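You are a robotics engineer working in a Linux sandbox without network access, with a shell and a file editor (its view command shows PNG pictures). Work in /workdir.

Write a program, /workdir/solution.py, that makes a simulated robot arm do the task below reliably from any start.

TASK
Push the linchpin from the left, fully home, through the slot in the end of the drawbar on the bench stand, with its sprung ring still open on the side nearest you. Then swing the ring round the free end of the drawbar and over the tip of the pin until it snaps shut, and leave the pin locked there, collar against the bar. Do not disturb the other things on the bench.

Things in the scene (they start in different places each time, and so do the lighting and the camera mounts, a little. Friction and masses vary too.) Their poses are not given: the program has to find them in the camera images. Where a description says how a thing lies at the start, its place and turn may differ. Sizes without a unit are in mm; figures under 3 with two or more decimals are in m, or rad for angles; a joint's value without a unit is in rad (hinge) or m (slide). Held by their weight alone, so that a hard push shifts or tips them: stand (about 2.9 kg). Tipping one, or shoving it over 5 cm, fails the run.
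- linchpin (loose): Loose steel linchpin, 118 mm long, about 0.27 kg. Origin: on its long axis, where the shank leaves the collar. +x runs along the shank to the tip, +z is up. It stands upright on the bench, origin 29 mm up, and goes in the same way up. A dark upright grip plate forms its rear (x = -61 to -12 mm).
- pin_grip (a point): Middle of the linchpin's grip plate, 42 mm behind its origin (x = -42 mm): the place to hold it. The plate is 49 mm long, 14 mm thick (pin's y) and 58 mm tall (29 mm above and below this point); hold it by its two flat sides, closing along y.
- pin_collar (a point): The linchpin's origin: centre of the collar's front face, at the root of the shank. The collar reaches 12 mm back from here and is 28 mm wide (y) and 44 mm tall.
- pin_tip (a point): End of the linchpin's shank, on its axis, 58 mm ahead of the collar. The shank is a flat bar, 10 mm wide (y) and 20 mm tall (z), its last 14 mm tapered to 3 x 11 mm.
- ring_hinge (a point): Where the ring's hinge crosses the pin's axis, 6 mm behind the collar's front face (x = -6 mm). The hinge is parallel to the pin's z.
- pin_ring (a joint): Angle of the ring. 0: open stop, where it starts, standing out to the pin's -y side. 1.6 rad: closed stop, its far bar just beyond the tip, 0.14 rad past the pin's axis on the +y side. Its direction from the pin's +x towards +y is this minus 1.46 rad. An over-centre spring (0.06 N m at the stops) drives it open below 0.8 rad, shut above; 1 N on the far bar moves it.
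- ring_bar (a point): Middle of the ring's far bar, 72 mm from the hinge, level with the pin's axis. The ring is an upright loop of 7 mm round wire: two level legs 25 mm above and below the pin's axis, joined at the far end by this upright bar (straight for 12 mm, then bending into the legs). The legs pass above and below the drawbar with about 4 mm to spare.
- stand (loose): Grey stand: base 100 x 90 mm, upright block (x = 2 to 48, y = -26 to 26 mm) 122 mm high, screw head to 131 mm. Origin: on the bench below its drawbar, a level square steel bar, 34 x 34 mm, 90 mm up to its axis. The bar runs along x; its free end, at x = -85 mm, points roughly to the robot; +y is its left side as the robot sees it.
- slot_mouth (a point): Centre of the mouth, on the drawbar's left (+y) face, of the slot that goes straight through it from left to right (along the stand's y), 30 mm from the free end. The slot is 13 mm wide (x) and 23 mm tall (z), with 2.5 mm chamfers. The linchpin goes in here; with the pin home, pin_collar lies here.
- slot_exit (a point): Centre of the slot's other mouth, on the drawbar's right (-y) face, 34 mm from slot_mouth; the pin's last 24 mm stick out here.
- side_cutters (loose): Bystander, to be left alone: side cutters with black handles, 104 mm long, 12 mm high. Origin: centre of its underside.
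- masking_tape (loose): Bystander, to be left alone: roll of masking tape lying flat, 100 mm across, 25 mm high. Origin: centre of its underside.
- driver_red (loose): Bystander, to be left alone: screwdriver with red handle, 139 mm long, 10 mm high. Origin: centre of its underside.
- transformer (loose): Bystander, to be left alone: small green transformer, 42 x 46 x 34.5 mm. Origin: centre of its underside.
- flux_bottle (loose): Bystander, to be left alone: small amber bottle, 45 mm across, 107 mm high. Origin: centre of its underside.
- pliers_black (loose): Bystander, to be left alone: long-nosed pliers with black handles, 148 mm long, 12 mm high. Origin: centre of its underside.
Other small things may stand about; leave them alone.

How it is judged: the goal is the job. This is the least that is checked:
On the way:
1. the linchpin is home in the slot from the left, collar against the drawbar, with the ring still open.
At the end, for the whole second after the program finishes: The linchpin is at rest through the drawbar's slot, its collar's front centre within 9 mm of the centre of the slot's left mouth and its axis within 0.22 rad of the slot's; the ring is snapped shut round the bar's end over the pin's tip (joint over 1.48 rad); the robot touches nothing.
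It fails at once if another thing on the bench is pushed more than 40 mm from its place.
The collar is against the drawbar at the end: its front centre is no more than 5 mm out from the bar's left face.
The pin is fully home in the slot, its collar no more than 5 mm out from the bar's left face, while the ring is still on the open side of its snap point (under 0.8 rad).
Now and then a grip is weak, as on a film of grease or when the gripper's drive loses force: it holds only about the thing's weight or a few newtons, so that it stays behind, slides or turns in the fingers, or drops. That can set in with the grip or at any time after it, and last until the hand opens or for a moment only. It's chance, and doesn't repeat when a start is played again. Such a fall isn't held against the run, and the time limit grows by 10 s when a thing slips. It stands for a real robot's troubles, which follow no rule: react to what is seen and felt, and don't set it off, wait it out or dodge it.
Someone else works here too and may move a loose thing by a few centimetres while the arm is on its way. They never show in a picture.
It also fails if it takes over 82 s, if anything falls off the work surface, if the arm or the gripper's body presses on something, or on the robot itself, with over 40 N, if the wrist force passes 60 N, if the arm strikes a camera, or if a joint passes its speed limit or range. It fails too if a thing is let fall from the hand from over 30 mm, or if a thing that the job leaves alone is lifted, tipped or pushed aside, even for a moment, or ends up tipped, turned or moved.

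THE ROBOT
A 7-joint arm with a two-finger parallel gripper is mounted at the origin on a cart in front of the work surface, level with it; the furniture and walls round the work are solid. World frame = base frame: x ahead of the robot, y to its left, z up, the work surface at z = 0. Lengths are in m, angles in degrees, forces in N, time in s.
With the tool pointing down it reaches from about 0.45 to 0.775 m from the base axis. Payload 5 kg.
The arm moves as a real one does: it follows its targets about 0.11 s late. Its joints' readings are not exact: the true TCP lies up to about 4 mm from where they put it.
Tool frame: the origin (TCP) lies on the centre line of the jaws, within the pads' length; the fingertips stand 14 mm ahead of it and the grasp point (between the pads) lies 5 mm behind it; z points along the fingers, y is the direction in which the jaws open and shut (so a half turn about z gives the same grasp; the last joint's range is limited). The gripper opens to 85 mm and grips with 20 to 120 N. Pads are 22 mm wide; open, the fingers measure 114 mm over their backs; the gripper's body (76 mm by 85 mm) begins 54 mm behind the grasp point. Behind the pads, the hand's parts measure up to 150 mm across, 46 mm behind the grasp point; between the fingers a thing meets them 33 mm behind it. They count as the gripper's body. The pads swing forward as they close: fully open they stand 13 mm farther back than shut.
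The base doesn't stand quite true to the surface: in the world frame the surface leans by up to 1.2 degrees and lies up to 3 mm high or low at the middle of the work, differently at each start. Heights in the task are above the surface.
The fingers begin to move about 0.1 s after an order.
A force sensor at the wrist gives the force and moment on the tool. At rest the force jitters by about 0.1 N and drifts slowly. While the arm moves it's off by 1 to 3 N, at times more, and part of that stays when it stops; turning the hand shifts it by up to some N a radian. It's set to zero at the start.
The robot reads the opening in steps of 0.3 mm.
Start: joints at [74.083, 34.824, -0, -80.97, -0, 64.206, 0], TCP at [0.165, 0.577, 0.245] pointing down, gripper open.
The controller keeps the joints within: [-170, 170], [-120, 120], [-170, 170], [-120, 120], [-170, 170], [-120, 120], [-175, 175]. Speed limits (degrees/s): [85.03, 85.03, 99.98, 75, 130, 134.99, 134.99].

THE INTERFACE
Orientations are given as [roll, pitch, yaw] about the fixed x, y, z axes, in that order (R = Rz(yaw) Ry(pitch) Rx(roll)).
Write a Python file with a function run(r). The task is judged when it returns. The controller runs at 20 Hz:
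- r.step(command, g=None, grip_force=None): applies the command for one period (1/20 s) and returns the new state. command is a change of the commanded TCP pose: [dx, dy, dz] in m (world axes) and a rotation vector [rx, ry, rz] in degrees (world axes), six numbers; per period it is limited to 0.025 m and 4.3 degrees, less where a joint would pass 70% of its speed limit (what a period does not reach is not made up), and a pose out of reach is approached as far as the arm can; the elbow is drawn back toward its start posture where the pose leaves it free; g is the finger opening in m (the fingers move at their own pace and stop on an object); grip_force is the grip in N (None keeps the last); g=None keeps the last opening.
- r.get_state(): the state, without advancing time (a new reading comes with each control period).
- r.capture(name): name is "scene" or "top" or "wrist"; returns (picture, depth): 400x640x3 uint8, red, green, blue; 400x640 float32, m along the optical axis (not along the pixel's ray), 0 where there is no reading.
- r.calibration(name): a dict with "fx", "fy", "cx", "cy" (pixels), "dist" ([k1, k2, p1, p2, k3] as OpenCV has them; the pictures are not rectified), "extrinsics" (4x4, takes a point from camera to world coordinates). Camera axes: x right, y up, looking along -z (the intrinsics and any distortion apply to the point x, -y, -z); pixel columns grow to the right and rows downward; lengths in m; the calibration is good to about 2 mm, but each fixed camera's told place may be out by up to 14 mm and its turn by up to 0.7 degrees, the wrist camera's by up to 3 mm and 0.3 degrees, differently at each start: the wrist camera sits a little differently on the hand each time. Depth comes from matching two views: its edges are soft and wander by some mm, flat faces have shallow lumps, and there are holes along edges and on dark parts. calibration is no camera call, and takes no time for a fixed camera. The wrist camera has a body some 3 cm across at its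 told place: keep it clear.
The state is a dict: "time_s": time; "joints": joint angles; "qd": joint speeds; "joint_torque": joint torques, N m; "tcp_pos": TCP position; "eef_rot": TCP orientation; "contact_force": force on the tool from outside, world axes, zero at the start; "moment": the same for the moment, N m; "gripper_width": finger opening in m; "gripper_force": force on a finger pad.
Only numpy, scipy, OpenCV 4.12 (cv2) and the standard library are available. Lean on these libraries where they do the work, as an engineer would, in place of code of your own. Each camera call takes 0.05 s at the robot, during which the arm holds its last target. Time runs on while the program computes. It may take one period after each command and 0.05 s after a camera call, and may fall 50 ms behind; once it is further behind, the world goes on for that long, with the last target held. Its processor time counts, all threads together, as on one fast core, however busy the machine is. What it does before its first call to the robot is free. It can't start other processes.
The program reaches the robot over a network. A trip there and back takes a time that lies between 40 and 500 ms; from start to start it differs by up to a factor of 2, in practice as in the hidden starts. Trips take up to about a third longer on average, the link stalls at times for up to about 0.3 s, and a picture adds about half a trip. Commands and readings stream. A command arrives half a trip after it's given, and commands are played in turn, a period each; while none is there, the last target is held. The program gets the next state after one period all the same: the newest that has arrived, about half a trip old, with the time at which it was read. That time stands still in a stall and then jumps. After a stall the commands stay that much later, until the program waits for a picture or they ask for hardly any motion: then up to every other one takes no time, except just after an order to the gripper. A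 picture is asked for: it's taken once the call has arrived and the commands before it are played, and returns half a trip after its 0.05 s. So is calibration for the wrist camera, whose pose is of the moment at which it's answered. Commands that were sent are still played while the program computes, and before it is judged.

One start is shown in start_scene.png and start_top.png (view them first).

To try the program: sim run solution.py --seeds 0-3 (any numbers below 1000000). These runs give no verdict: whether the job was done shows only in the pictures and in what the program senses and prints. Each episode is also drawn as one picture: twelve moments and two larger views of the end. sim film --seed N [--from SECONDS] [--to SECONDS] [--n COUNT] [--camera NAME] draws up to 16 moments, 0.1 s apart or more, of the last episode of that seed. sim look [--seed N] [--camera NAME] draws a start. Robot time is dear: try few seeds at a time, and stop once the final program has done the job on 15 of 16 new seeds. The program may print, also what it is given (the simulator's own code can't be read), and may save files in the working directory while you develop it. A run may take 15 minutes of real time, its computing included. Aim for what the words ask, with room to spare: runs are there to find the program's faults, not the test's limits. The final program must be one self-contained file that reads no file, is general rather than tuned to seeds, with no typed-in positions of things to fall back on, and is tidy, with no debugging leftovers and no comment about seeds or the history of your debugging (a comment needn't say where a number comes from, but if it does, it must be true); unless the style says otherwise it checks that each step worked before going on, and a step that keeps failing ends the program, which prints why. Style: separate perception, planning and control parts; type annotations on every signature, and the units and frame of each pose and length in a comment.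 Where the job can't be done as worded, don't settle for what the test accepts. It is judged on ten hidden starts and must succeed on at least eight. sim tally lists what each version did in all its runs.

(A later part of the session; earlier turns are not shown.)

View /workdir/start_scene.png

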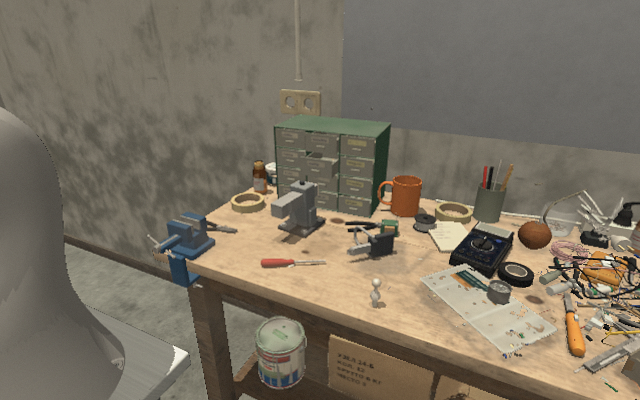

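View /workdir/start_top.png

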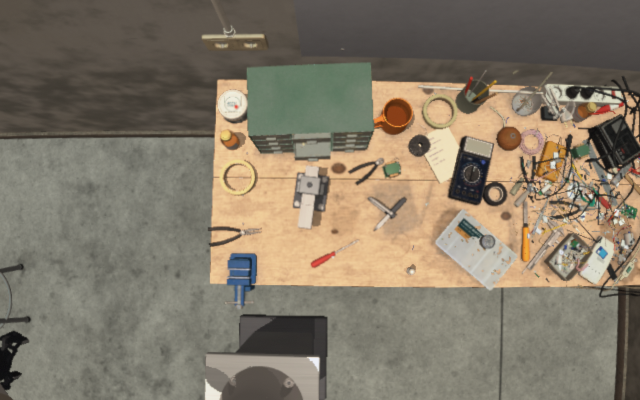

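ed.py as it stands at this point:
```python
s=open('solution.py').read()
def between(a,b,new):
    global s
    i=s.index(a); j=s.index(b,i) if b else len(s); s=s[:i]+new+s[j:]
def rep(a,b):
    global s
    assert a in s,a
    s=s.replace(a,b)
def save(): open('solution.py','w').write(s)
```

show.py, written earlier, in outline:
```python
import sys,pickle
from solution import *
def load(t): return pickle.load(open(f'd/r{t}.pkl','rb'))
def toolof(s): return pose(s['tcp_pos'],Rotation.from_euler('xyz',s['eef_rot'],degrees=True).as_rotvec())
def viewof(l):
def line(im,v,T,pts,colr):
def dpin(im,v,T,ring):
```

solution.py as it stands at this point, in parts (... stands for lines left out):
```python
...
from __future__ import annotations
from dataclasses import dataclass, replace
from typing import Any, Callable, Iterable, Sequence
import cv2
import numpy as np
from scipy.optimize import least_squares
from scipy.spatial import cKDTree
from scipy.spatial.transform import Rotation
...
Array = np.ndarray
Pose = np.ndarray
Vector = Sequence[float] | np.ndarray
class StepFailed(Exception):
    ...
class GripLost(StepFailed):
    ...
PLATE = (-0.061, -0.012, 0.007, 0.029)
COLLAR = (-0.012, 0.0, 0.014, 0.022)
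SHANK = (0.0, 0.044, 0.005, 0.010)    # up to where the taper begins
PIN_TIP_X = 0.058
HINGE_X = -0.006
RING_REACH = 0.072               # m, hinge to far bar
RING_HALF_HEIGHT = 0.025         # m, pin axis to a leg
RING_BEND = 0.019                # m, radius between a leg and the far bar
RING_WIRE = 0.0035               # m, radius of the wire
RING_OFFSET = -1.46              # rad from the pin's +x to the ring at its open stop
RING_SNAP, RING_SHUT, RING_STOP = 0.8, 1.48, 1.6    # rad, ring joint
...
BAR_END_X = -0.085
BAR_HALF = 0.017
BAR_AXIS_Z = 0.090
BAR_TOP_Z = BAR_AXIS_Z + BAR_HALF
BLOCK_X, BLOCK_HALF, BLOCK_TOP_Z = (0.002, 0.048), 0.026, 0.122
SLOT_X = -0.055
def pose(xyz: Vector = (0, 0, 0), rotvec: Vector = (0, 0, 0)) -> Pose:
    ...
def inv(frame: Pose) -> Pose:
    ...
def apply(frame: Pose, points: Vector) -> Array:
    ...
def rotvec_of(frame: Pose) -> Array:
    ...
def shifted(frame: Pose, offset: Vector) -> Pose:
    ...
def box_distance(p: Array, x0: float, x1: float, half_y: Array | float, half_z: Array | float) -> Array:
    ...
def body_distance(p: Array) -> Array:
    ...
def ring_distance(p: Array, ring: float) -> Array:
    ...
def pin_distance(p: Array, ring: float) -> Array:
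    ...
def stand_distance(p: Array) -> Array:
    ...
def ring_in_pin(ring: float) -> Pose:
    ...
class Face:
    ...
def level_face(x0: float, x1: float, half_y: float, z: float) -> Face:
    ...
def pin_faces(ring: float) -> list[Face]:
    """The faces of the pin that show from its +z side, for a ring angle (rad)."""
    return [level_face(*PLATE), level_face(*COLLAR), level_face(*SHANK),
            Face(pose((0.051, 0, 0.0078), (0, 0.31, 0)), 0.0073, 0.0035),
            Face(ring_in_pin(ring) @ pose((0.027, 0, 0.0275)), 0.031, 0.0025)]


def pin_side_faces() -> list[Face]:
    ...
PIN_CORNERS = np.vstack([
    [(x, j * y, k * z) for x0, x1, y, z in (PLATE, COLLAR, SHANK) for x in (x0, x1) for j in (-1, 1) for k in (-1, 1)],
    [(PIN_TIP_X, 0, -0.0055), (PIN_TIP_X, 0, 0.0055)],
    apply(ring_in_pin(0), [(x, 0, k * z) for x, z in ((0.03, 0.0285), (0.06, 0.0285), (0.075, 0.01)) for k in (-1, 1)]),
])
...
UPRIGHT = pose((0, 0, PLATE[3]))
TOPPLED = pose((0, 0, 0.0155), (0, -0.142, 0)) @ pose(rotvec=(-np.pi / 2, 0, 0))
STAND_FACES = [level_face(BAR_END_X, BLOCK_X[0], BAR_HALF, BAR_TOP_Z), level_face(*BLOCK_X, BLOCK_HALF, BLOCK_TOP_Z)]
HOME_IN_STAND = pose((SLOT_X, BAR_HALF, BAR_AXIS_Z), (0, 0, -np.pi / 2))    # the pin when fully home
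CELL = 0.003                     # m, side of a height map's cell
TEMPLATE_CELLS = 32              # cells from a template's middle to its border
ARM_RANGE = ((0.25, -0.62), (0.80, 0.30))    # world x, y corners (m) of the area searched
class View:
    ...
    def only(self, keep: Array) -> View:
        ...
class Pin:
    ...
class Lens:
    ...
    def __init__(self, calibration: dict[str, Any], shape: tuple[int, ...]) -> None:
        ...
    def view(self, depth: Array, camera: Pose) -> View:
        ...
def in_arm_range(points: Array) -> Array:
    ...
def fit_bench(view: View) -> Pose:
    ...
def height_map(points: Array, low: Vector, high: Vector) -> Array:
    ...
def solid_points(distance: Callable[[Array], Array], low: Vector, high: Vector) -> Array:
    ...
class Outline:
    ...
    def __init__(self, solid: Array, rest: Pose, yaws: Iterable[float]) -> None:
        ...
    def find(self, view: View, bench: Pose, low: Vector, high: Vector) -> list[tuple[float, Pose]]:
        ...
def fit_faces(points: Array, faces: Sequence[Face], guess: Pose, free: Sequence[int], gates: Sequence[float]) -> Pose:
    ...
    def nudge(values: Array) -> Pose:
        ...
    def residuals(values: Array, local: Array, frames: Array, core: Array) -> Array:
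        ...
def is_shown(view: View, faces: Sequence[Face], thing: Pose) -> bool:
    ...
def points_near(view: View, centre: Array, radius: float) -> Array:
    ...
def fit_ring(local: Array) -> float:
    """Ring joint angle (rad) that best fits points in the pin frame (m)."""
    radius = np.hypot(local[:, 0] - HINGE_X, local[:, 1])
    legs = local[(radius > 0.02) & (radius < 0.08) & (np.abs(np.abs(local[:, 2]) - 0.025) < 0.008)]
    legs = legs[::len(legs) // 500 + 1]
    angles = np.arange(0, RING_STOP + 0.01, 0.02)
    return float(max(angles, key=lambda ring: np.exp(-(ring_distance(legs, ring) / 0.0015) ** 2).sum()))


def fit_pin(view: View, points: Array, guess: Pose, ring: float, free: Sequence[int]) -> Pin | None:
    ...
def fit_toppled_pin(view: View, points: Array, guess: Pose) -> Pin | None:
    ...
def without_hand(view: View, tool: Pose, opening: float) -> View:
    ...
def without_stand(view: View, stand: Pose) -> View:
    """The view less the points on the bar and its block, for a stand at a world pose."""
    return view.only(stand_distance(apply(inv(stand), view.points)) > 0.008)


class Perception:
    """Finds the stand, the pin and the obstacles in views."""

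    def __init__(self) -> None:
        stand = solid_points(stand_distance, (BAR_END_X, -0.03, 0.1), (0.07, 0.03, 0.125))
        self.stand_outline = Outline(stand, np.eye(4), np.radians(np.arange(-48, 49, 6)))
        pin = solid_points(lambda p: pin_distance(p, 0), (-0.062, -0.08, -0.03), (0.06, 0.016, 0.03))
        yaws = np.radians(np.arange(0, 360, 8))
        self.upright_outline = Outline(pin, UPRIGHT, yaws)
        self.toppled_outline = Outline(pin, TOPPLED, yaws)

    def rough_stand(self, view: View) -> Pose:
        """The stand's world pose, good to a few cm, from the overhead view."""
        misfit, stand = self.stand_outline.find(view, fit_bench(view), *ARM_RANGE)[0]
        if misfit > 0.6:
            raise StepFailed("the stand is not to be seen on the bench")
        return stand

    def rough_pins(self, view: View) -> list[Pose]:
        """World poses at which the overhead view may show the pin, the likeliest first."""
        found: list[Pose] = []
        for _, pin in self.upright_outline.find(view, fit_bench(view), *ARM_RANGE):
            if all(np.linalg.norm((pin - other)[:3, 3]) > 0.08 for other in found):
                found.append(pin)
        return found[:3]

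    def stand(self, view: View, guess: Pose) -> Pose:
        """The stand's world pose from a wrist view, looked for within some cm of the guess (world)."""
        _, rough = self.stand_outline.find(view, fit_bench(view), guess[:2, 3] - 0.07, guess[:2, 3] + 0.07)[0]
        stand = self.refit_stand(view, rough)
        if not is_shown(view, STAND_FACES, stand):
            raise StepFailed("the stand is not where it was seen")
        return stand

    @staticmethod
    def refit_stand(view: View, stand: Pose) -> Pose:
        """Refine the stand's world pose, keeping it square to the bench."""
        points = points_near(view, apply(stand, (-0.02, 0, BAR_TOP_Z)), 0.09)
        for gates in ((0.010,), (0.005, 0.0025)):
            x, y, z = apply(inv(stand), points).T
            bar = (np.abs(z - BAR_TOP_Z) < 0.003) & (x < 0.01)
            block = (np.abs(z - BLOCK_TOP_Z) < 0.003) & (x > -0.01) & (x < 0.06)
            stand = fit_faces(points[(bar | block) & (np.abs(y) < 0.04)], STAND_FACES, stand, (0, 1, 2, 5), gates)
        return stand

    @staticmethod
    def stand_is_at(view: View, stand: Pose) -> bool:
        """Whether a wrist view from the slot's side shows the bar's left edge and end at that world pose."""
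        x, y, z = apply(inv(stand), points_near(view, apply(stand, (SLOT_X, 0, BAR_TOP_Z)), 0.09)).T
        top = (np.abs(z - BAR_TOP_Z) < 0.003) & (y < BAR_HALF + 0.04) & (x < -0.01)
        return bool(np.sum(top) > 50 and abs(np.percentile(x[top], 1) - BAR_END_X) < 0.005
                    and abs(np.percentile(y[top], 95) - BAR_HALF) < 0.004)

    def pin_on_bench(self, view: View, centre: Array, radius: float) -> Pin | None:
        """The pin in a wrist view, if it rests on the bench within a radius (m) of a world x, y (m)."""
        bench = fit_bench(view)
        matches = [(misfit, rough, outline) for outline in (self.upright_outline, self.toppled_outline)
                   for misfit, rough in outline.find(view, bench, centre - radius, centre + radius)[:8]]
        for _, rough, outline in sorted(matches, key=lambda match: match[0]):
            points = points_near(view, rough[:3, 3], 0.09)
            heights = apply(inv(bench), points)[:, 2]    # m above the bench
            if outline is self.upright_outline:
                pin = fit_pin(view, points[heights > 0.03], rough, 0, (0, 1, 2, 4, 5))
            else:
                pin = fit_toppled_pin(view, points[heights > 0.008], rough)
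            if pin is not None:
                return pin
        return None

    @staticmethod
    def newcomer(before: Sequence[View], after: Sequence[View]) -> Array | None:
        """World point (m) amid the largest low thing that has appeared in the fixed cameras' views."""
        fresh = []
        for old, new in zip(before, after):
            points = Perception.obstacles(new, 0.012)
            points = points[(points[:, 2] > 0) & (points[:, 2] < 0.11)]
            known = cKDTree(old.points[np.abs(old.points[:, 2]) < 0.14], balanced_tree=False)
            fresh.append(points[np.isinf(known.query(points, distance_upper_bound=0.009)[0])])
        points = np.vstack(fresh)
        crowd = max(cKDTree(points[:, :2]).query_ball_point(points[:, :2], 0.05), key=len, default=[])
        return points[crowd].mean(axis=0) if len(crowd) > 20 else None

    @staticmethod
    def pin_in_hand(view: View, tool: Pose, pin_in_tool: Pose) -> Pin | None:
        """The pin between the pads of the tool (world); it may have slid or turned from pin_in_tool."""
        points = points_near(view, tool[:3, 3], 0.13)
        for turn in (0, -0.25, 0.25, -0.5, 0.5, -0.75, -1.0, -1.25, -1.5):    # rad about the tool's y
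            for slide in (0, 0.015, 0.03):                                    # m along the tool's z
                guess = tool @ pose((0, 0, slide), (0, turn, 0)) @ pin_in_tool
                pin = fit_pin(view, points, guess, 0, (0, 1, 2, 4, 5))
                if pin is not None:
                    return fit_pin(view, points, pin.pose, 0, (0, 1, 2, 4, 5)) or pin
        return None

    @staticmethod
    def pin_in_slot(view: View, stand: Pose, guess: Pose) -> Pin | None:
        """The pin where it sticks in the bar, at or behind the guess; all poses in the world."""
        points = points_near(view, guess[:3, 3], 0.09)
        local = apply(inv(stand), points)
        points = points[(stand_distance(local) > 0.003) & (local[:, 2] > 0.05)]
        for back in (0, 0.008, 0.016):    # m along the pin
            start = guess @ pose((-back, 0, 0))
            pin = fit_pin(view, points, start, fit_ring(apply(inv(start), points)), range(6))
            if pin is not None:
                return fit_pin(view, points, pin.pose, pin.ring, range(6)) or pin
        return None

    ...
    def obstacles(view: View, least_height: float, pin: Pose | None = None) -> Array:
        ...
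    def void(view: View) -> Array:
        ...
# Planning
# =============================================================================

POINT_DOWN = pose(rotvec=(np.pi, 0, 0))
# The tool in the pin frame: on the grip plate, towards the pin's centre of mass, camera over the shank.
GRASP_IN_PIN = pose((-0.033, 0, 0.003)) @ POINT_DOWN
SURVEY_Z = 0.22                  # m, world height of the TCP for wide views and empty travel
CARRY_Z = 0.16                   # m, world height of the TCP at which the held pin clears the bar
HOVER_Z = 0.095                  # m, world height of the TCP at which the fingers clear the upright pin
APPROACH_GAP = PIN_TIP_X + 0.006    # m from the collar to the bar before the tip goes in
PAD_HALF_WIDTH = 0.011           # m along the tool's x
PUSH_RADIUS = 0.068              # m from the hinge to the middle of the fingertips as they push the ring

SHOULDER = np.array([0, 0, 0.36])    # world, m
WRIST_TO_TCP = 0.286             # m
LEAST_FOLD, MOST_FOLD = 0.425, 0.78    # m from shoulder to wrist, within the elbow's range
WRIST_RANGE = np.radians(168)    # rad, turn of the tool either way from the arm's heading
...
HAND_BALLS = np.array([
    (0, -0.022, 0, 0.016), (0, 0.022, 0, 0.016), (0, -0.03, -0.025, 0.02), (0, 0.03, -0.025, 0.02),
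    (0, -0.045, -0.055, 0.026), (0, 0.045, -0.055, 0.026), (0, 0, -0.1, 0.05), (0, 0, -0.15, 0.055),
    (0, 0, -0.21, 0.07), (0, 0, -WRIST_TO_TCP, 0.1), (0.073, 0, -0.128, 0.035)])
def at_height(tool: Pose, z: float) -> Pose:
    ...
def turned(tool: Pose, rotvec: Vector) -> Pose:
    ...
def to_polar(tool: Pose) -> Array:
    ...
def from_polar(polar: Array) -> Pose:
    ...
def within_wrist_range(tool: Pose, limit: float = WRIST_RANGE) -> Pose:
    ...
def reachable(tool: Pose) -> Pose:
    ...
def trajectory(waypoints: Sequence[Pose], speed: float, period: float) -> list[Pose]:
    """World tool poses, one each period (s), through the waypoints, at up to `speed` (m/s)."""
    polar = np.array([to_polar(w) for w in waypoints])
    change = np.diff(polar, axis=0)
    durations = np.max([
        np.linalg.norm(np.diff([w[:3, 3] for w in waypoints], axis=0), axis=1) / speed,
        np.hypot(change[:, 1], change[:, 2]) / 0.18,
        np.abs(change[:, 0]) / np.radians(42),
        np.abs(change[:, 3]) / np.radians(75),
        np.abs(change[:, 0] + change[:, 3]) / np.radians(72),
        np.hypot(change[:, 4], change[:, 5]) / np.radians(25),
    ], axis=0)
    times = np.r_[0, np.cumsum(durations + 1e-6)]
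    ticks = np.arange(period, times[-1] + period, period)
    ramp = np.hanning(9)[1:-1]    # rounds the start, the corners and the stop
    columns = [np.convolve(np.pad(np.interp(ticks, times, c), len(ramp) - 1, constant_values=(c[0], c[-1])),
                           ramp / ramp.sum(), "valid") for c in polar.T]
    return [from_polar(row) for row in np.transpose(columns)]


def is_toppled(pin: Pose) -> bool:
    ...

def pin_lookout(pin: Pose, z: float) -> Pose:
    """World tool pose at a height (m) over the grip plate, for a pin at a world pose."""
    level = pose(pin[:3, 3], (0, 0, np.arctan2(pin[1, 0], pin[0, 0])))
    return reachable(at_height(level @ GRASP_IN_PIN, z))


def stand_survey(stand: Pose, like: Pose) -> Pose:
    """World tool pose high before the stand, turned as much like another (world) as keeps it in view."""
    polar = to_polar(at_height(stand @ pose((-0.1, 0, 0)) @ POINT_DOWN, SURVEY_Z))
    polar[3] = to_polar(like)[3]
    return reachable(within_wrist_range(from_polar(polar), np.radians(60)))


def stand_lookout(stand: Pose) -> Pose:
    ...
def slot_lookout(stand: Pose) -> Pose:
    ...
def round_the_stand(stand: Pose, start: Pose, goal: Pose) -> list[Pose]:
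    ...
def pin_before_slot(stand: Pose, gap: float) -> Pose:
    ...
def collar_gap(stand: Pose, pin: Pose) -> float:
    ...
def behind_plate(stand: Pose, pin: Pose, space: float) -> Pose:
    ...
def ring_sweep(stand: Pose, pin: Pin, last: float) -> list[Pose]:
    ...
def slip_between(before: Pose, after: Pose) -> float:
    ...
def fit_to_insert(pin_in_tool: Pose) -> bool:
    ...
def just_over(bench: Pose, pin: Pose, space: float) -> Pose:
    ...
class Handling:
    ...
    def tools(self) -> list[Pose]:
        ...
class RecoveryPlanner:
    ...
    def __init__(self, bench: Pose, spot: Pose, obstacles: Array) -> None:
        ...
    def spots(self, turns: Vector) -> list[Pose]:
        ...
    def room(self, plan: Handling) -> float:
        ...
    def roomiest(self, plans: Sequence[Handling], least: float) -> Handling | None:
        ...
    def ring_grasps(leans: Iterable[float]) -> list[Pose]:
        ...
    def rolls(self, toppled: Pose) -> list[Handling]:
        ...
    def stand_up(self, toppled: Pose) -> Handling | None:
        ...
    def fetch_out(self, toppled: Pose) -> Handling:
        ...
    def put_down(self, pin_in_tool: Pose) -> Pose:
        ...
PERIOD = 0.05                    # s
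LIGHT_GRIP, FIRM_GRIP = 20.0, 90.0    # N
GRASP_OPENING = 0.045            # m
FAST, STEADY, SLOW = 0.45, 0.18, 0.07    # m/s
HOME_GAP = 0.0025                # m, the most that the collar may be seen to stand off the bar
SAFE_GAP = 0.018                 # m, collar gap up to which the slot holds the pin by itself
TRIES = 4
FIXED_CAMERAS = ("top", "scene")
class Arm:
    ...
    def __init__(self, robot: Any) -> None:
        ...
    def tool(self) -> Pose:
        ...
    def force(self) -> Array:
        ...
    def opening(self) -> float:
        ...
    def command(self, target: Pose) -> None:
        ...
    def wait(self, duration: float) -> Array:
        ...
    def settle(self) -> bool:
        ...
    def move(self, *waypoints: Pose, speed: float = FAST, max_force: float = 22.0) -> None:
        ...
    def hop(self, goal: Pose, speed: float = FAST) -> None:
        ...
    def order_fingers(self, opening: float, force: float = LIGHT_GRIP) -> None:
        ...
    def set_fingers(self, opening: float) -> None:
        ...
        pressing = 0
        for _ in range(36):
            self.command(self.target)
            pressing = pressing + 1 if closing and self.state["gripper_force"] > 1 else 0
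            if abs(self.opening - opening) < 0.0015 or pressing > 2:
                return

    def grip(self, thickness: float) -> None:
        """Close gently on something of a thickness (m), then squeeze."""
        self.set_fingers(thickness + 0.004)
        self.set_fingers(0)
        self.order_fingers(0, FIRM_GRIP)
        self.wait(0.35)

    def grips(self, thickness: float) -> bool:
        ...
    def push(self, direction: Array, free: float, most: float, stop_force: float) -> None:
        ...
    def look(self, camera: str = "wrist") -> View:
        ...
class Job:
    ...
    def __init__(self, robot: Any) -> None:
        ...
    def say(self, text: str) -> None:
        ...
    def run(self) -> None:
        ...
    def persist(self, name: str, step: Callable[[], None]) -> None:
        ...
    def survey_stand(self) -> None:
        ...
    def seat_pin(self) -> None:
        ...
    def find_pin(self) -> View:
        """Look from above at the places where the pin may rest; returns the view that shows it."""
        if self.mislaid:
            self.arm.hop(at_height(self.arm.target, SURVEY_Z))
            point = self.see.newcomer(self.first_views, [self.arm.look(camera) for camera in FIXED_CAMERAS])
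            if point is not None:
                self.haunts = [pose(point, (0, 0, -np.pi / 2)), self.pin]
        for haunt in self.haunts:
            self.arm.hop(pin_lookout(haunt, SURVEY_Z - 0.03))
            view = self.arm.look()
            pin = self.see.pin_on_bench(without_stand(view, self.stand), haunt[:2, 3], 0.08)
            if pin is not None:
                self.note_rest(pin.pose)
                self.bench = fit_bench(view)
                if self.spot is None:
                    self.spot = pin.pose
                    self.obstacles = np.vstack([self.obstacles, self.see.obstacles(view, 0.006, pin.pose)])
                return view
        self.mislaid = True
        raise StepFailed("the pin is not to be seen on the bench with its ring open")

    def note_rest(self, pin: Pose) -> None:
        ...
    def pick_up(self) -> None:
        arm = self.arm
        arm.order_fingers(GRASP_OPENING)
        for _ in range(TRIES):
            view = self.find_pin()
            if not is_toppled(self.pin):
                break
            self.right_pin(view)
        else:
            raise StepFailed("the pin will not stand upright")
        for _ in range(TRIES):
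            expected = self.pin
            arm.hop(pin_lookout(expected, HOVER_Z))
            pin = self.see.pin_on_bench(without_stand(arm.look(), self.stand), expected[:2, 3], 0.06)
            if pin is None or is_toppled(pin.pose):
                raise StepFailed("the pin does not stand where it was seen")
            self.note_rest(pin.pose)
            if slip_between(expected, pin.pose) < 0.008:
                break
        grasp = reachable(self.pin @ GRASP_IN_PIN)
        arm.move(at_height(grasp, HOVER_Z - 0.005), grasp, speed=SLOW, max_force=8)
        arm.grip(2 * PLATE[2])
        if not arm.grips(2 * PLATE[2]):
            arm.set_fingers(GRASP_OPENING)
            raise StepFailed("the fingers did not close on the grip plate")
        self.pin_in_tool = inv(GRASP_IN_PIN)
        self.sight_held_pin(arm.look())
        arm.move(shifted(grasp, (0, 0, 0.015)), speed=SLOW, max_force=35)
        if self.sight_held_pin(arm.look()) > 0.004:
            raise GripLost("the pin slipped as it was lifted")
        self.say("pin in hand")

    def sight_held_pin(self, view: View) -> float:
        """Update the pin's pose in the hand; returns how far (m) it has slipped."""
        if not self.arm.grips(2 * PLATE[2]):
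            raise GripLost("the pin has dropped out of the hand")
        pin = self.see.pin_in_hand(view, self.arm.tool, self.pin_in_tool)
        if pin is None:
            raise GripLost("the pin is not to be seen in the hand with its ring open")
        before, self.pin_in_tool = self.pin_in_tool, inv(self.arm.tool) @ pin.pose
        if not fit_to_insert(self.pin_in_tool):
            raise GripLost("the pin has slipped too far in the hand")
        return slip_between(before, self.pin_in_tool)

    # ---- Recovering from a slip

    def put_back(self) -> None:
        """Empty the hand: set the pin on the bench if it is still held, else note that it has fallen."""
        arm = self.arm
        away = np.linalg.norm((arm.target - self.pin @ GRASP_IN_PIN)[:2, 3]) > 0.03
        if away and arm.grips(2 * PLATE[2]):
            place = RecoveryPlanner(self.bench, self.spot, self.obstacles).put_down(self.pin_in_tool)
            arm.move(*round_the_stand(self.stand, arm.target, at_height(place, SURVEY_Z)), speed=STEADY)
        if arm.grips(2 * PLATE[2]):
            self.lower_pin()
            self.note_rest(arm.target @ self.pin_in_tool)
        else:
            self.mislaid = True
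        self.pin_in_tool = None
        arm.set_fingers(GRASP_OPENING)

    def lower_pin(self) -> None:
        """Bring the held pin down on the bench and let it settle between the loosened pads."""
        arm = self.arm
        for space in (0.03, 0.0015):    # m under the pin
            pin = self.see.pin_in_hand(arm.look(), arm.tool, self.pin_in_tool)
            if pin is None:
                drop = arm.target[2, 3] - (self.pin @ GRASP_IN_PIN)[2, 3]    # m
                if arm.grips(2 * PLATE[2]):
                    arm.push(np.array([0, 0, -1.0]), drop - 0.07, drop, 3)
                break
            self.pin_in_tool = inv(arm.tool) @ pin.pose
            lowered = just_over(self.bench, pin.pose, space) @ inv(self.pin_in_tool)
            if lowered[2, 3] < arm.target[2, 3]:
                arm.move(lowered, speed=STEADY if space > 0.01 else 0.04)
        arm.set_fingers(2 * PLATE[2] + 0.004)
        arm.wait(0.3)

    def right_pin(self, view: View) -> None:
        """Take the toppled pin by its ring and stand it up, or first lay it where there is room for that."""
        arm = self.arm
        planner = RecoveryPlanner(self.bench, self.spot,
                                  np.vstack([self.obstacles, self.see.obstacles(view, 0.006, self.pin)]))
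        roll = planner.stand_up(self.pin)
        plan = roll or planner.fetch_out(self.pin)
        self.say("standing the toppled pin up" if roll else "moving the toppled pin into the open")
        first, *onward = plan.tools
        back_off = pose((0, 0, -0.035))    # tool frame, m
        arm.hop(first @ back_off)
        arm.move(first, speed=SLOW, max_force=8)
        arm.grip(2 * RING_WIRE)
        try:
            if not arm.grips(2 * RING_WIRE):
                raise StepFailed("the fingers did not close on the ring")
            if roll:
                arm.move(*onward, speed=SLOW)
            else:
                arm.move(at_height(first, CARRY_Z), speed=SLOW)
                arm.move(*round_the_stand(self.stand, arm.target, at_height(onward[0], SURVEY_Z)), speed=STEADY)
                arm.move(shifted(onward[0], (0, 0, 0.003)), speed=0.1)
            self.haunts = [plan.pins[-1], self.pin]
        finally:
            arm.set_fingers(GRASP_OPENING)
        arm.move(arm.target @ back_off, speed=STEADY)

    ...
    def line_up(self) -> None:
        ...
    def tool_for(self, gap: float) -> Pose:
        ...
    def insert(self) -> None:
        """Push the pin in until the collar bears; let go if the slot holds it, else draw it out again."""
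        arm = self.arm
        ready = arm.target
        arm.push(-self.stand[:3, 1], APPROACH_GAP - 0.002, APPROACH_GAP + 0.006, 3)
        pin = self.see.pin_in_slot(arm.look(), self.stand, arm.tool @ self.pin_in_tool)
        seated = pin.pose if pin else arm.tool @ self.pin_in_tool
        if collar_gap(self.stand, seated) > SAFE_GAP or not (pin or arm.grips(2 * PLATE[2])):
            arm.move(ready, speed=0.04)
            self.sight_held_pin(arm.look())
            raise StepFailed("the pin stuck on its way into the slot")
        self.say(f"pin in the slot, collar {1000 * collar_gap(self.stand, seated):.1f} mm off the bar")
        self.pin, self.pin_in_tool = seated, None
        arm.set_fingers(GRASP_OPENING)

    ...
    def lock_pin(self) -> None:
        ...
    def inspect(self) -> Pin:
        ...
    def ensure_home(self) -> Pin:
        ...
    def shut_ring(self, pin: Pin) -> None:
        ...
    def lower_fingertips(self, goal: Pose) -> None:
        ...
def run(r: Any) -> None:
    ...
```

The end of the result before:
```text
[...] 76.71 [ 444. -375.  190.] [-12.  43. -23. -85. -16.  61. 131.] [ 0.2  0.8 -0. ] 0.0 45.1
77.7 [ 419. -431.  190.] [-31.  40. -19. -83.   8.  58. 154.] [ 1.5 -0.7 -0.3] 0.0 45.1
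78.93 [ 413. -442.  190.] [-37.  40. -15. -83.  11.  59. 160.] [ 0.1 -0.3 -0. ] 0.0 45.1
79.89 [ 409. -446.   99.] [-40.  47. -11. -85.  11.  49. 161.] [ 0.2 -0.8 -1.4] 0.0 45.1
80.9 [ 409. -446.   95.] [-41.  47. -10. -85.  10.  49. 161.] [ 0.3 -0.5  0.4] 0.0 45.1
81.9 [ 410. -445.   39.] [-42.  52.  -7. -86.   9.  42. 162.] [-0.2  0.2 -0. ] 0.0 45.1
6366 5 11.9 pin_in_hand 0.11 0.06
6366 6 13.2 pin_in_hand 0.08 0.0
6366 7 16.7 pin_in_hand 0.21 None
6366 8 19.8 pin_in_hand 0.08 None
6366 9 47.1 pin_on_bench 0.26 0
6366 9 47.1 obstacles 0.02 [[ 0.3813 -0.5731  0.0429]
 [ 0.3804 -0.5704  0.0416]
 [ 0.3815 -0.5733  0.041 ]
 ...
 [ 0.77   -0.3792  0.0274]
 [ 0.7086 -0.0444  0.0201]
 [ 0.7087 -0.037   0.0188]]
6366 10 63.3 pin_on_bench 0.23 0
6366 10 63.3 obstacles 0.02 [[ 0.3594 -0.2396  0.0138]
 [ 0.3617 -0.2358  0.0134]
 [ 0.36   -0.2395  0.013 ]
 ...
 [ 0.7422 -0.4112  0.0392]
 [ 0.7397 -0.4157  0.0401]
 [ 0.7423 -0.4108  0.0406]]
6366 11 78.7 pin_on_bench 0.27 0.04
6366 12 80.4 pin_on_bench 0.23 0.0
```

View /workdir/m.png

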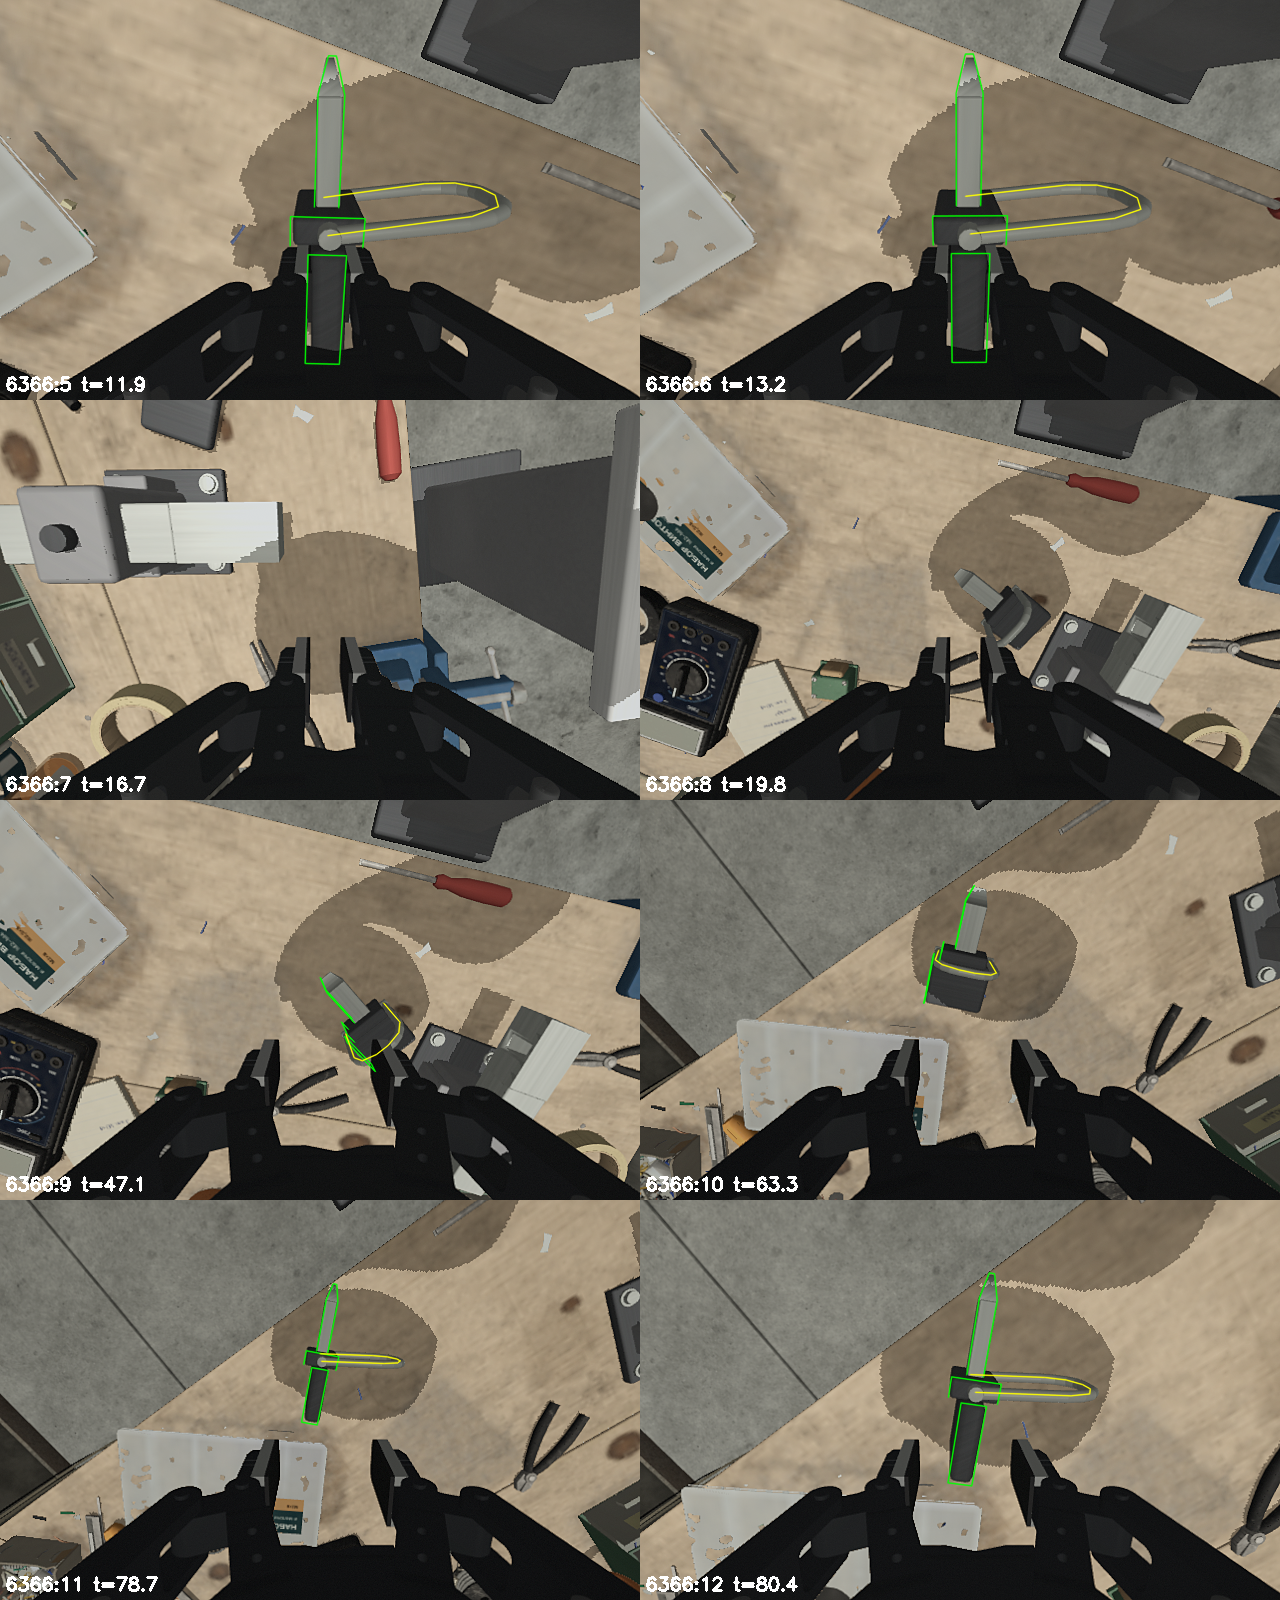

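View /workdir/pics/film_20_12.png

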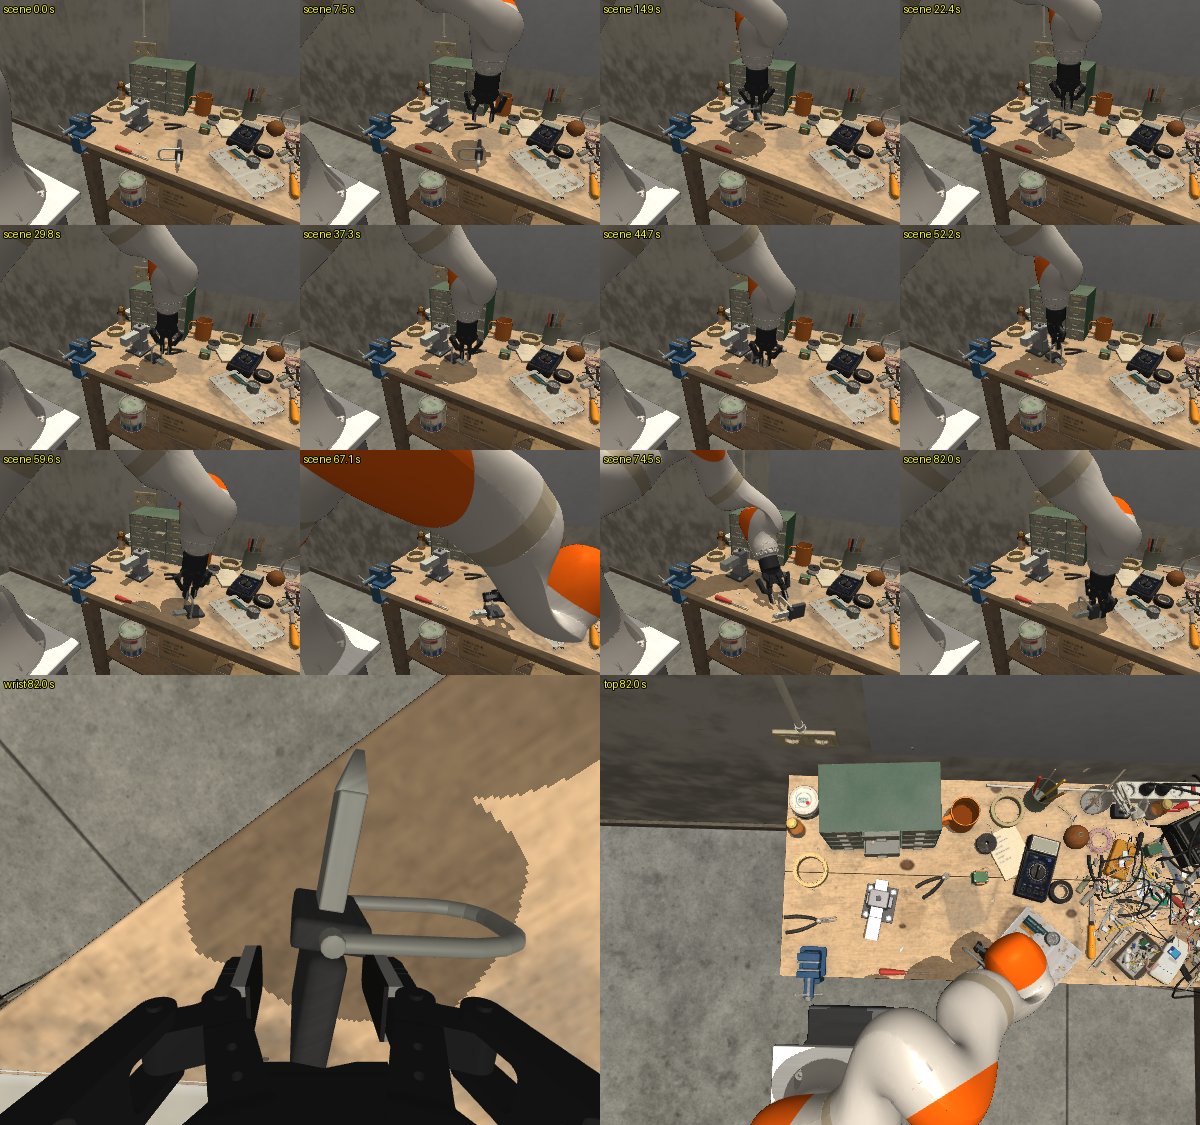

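```bash
cd /workdir; python3 - <<'E'
from ed import *
rep('''    @staticmethod
    def pin_in_slot''','''    @staticmethod
    def between_pads(view: View, tool: Pose) -> bool:
        """Whether a wrist view shows anything between the pads of the tool (world)."""
        return bool(np.sum(np.all(np.abs(apply(inv(tool), view.points)) < (0.035, 0.004, 0.03), axis=1) & view.smooth) > 100)

    @staticmethod
    def pin_in_slot''')
between("    def grip(self","    def grips",'''    def grip(self, thickness: float) -> bool:
        """Close gently; if the fingers meet something of that thickness (m), squeeze it and return True."""
        self.set_fingers(thickness + 0.004)
        self.set_fingers(0)
        if not self.grips(thickness):
            return False
        self.order_fingers(0, FIRM_GRIP)
        self.wait(0.3)
        return True

''')
rep('''        arm.grip(2 * PLATE[2])
        if not arm.grips(2 * PLATE[2]):''','''        if not arm.grip(2 * PLATE[2]):''')
rep('''        arm.grip(2 * RING_WIRE)
        try:
            if not arm.grips(''','''        try:
            if not arm.grip(''')
rep('''        if not self.arm.grips(2 * PLATE[2]):
            raise GripLost''','''        if not self.holding(view):
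            raise GripLost''')
rep('''    def sight_held_pin(''','''    def holding(self, view: View) -> bool:
        """Whether both the finger opening and a wrist view say that the pin is in the hand."""
        return self.arm.opening > PLATE[2] and self.see.between_pads(view, self.arm.tool)

    def sight_held_pin(''')
between("    def put_back","    def right_pin",'''    def put_back(self) -> None:
        """Empty the hand: set the pin on the bench if it is still held, else note that it has fallen."""
        arm = self.arm
        away = np.linalg.norm((arm.target - self.pin @ GRASP_IN_PIN)[:2, 3]) > 0.03
        if away and self.holding(arm.look()):
            place = RecoveryPlanner(self.bench, self.spot, self.obstacles).put_down(self.pin_in_tool)
            arm.move(*round_the_stand(self.stand, arm.target, at_height(place, SURVEY_Z)), speed=STEADY)
        if self.lower_pin():
            self.note_rest(arm.target @ self.pin_in_tool)
            arm.set_fingers(2 * PLATE[2] + 0.004)    # the loose pads keep it upright while it settles
            arm.wait(0.3)
        else:
            self.mislaid = bool(away)
        self.pin_in_tool = None
        arm.set_fingers(GRASP_OPENING)

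    def lower_pin(self) -> bool:
        """Bring the held pin down on the bench; False if it is no longer in the hand."""
        arm = self.arm
        for space, speed in ((0.02, STEADY), (0.0015, 0.04)):    # m under the pin, m/s
            view = arm.look()
            if not self.holding(view):
                return False
            pin = self.see.pin_in_hand(view, arm.tool, self.pin_in_tool)
            if pin is None:    # it hangs in some unknown way, so feel for the bench
                level = (self.pin @ GRASP_IN_PIN)[2, 3]    # world height of the TCP if it hung straight, m
                arm.move(at_height(arm.target, min(arm.target[2, 3], level + 0.09)), speed=STEADY)
                arm.push(np.array([0, 0, -1.0]), 0, arm.target[2, 3] - level, 3)
                break
            self.pin_in_tool = inv(arm.tool) @ pin.pose
            lowered = just_over(self.bench, pin.pose, space) @ inv(self.pin_in_tool)
            if lowered[2, 3] < arm.target[2, 3]:
                arm.move(lowered, speed=speed)
        return True

''')
rep("np.radians(25),","np.radians(36),")
rep("arm.move(at_height(first, CARRY_Z), speed=SLOW)\n                arm.move(*round_the_stand(self.stand, arm.target, at_height(onward[0], SURVEY_Z)), speed=STEADY)\n                arm.move(shifted(onward[0], (0, 0, 0.003)), speed=0.1)",
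    "arm.move(*round_the_stand(self.stand, first, at_height(onward[0], SURVEY_Z - 0.02)),\n                         shifted(onward[0], (0, 0, 0.003)), speed=0.15)")
rep("CARRY_Z = 0.16                   # m, world height of the TCP at which the held pin clears the bar\n","")
rep('''def stand_survey''','''def search_lookout(pin: Pose, tool: Pose) -> Pose:
    """World tool pose for a wide view of a pin (world); over a toppled one the tool (world) keeps its turn."""
    return pin_lookout(shifted(tool, (pin - tool)[:3, 3]) if is_toppled(pin) else pin, SURVEY_Z - 0.04)


def stand_survey''')
rep("pin_lookout(haunt, SURVEY_Z - 0.03)","search_lookout(haunt, self.arm.target)")
rep("pose(point, (0, 0, -np.pi / 2))","shifted(TOPPLED, point)")
rep("self.arm.hop(at_height(self.arm.target, SURVEY_Z))","self.arm.hop(at_height(self.arm.target, max(self.arm.target[2, 3], SURVEY_Z - 0.04)))")
rep('''    return [level_face(*PLATE), level_face(*COLLAR), level_face(*SHANK),
            Face(pose((0.051, 0, 0.0078), (0, 0.31, 0)), 0.0073, 0.0035),
            Face(ring_in_pin(ring) @ pose((0.027, 0, 0.0275)), 0.031, 0.0025)]''','''    plate = level_face(PLATE[0] + 0.003, *PLATE[1:])    # short of its rounded corner
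    taper = Face(pose((0.0503, 0, 0.008), (0, 0.31, 0)), 0.0065, 0.0035)
    leg = Face(ring_in_pin(ring) @ pose((0.027, 0, 0.0275)), 0.031, 0.0025)
    return [plate, level_face(*COLLAR), level_face(*SHANK), taper, leg]''')
rep("angles = np.arange(0, RING_STOP + 0.01, 0.02)","angles = np.r_[0, np.arange(0.16, RING_STOP + 0.01, 0.02)]    # the spring does not leave it just off the open stop")
save()
E
cat > t5.py <<'E'
from show import *
see=Perception(); ims=[]
for t in '2212 6287 7536 1518'.split():
    log,tr,calls=load(t); out=[]
    for n,k,a,o,dt in calls:
        if n not in('pin_in_hand','pin_in_slot'): continue
        v=viewof(log[k])
        if n=='pin_in_hand': p=see.pin_in_hand(v,*a); T=GRASP_IN_PIN@inv(a[0])@p.pose; out.append((see.between_pads(v,a[0]),(T[:3,3]*1e3).round(1).tolist(),round(np.degrees(rotvec_of(T)[2]).item(),1)))
        else:
            p=see.pin_in_slot(v,*a); out.append(p and (round(collar_gap(a[0],p.pose)*1e3,1),round(p.ring,2)))
            im=log[k][1][...,::-1].copy(); im=cv2.resize(im,None,fx=2,fy=2); im=np.clip(im*1.5,0,255).astype('u1'); v.matrix=v.matrix*[[2],[2],[1]]; v.matrix[:2,2]+=.5; dpin(im,v,p.pose,p.ring); dstand(im,v,a[0]); ims.append(im[90:590,400:880])
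    print(t,out)
cv2.imwrite('m.png',np.vstack([np.hstack(ims[i:i+3]) for i in (0,3,6)]))
log,tr,calls=load('6366'); print([see.between_pads(viewof(log[k]),toolof(log[k][4])) for k in (6,7,8)])
E
python3 t5.py
```

View /workdir/m.png

```text
2212 [(True, [0.3, 0.1, 0.2], 0.3), (True, [-0.1, -0.5, 0.2], 0.5), (True, [0.3, -0.1, 0.1], 0.0), (True, [0.0, -0.3, 0.1], 0.6), (-1.8, 0.0), (2.0, 0.0), (0.5, 1.6)]
6287 [(True, [0.6, 2.4, -0.3], 0.3), (True, [0.2, 2.6, -0.4], 0.6), (True, [0.6, 2.5, -0.3], 0.3), (True, [0.1, 2.2, -0.3], 0.3), (-1.6, 0.0), (-0.1, 0.0), (-1.8, 1.6)]
7536 [(True, [0.7, -1.3, -0.1], -1.2), (True, [0.3, -1.4, -15.2], -0.6), (True, [0.4, -1.0, -15.1], -1.0), (True, [0.2, -0.8, -15.1], -0.6), (True, [0.2, -1.0, 0.1], 0.6), (True, [0.2, -0.5, 0.0], 0.2), (True, [0.1, -0.9, 0.1], 0.7), (True, [0.4, -0.9, 0.0], 0.2), (-1.1, 0.0), (0.3, 0.0), (-2.7, 1.6)]
1518 [(True, [0.4, 0.7, -0.4], -0.3), (True, [0.0, 0.9, -0.4], -0.4), (True, [-0.9, 1.1, -4.1], -0.0), (True, [-1.0, 1.2, -4.2], 0.0), (-1.0, 0.0), (-0.4, 0.0), (-1.0, 1.6)]
[True, False, False]
```

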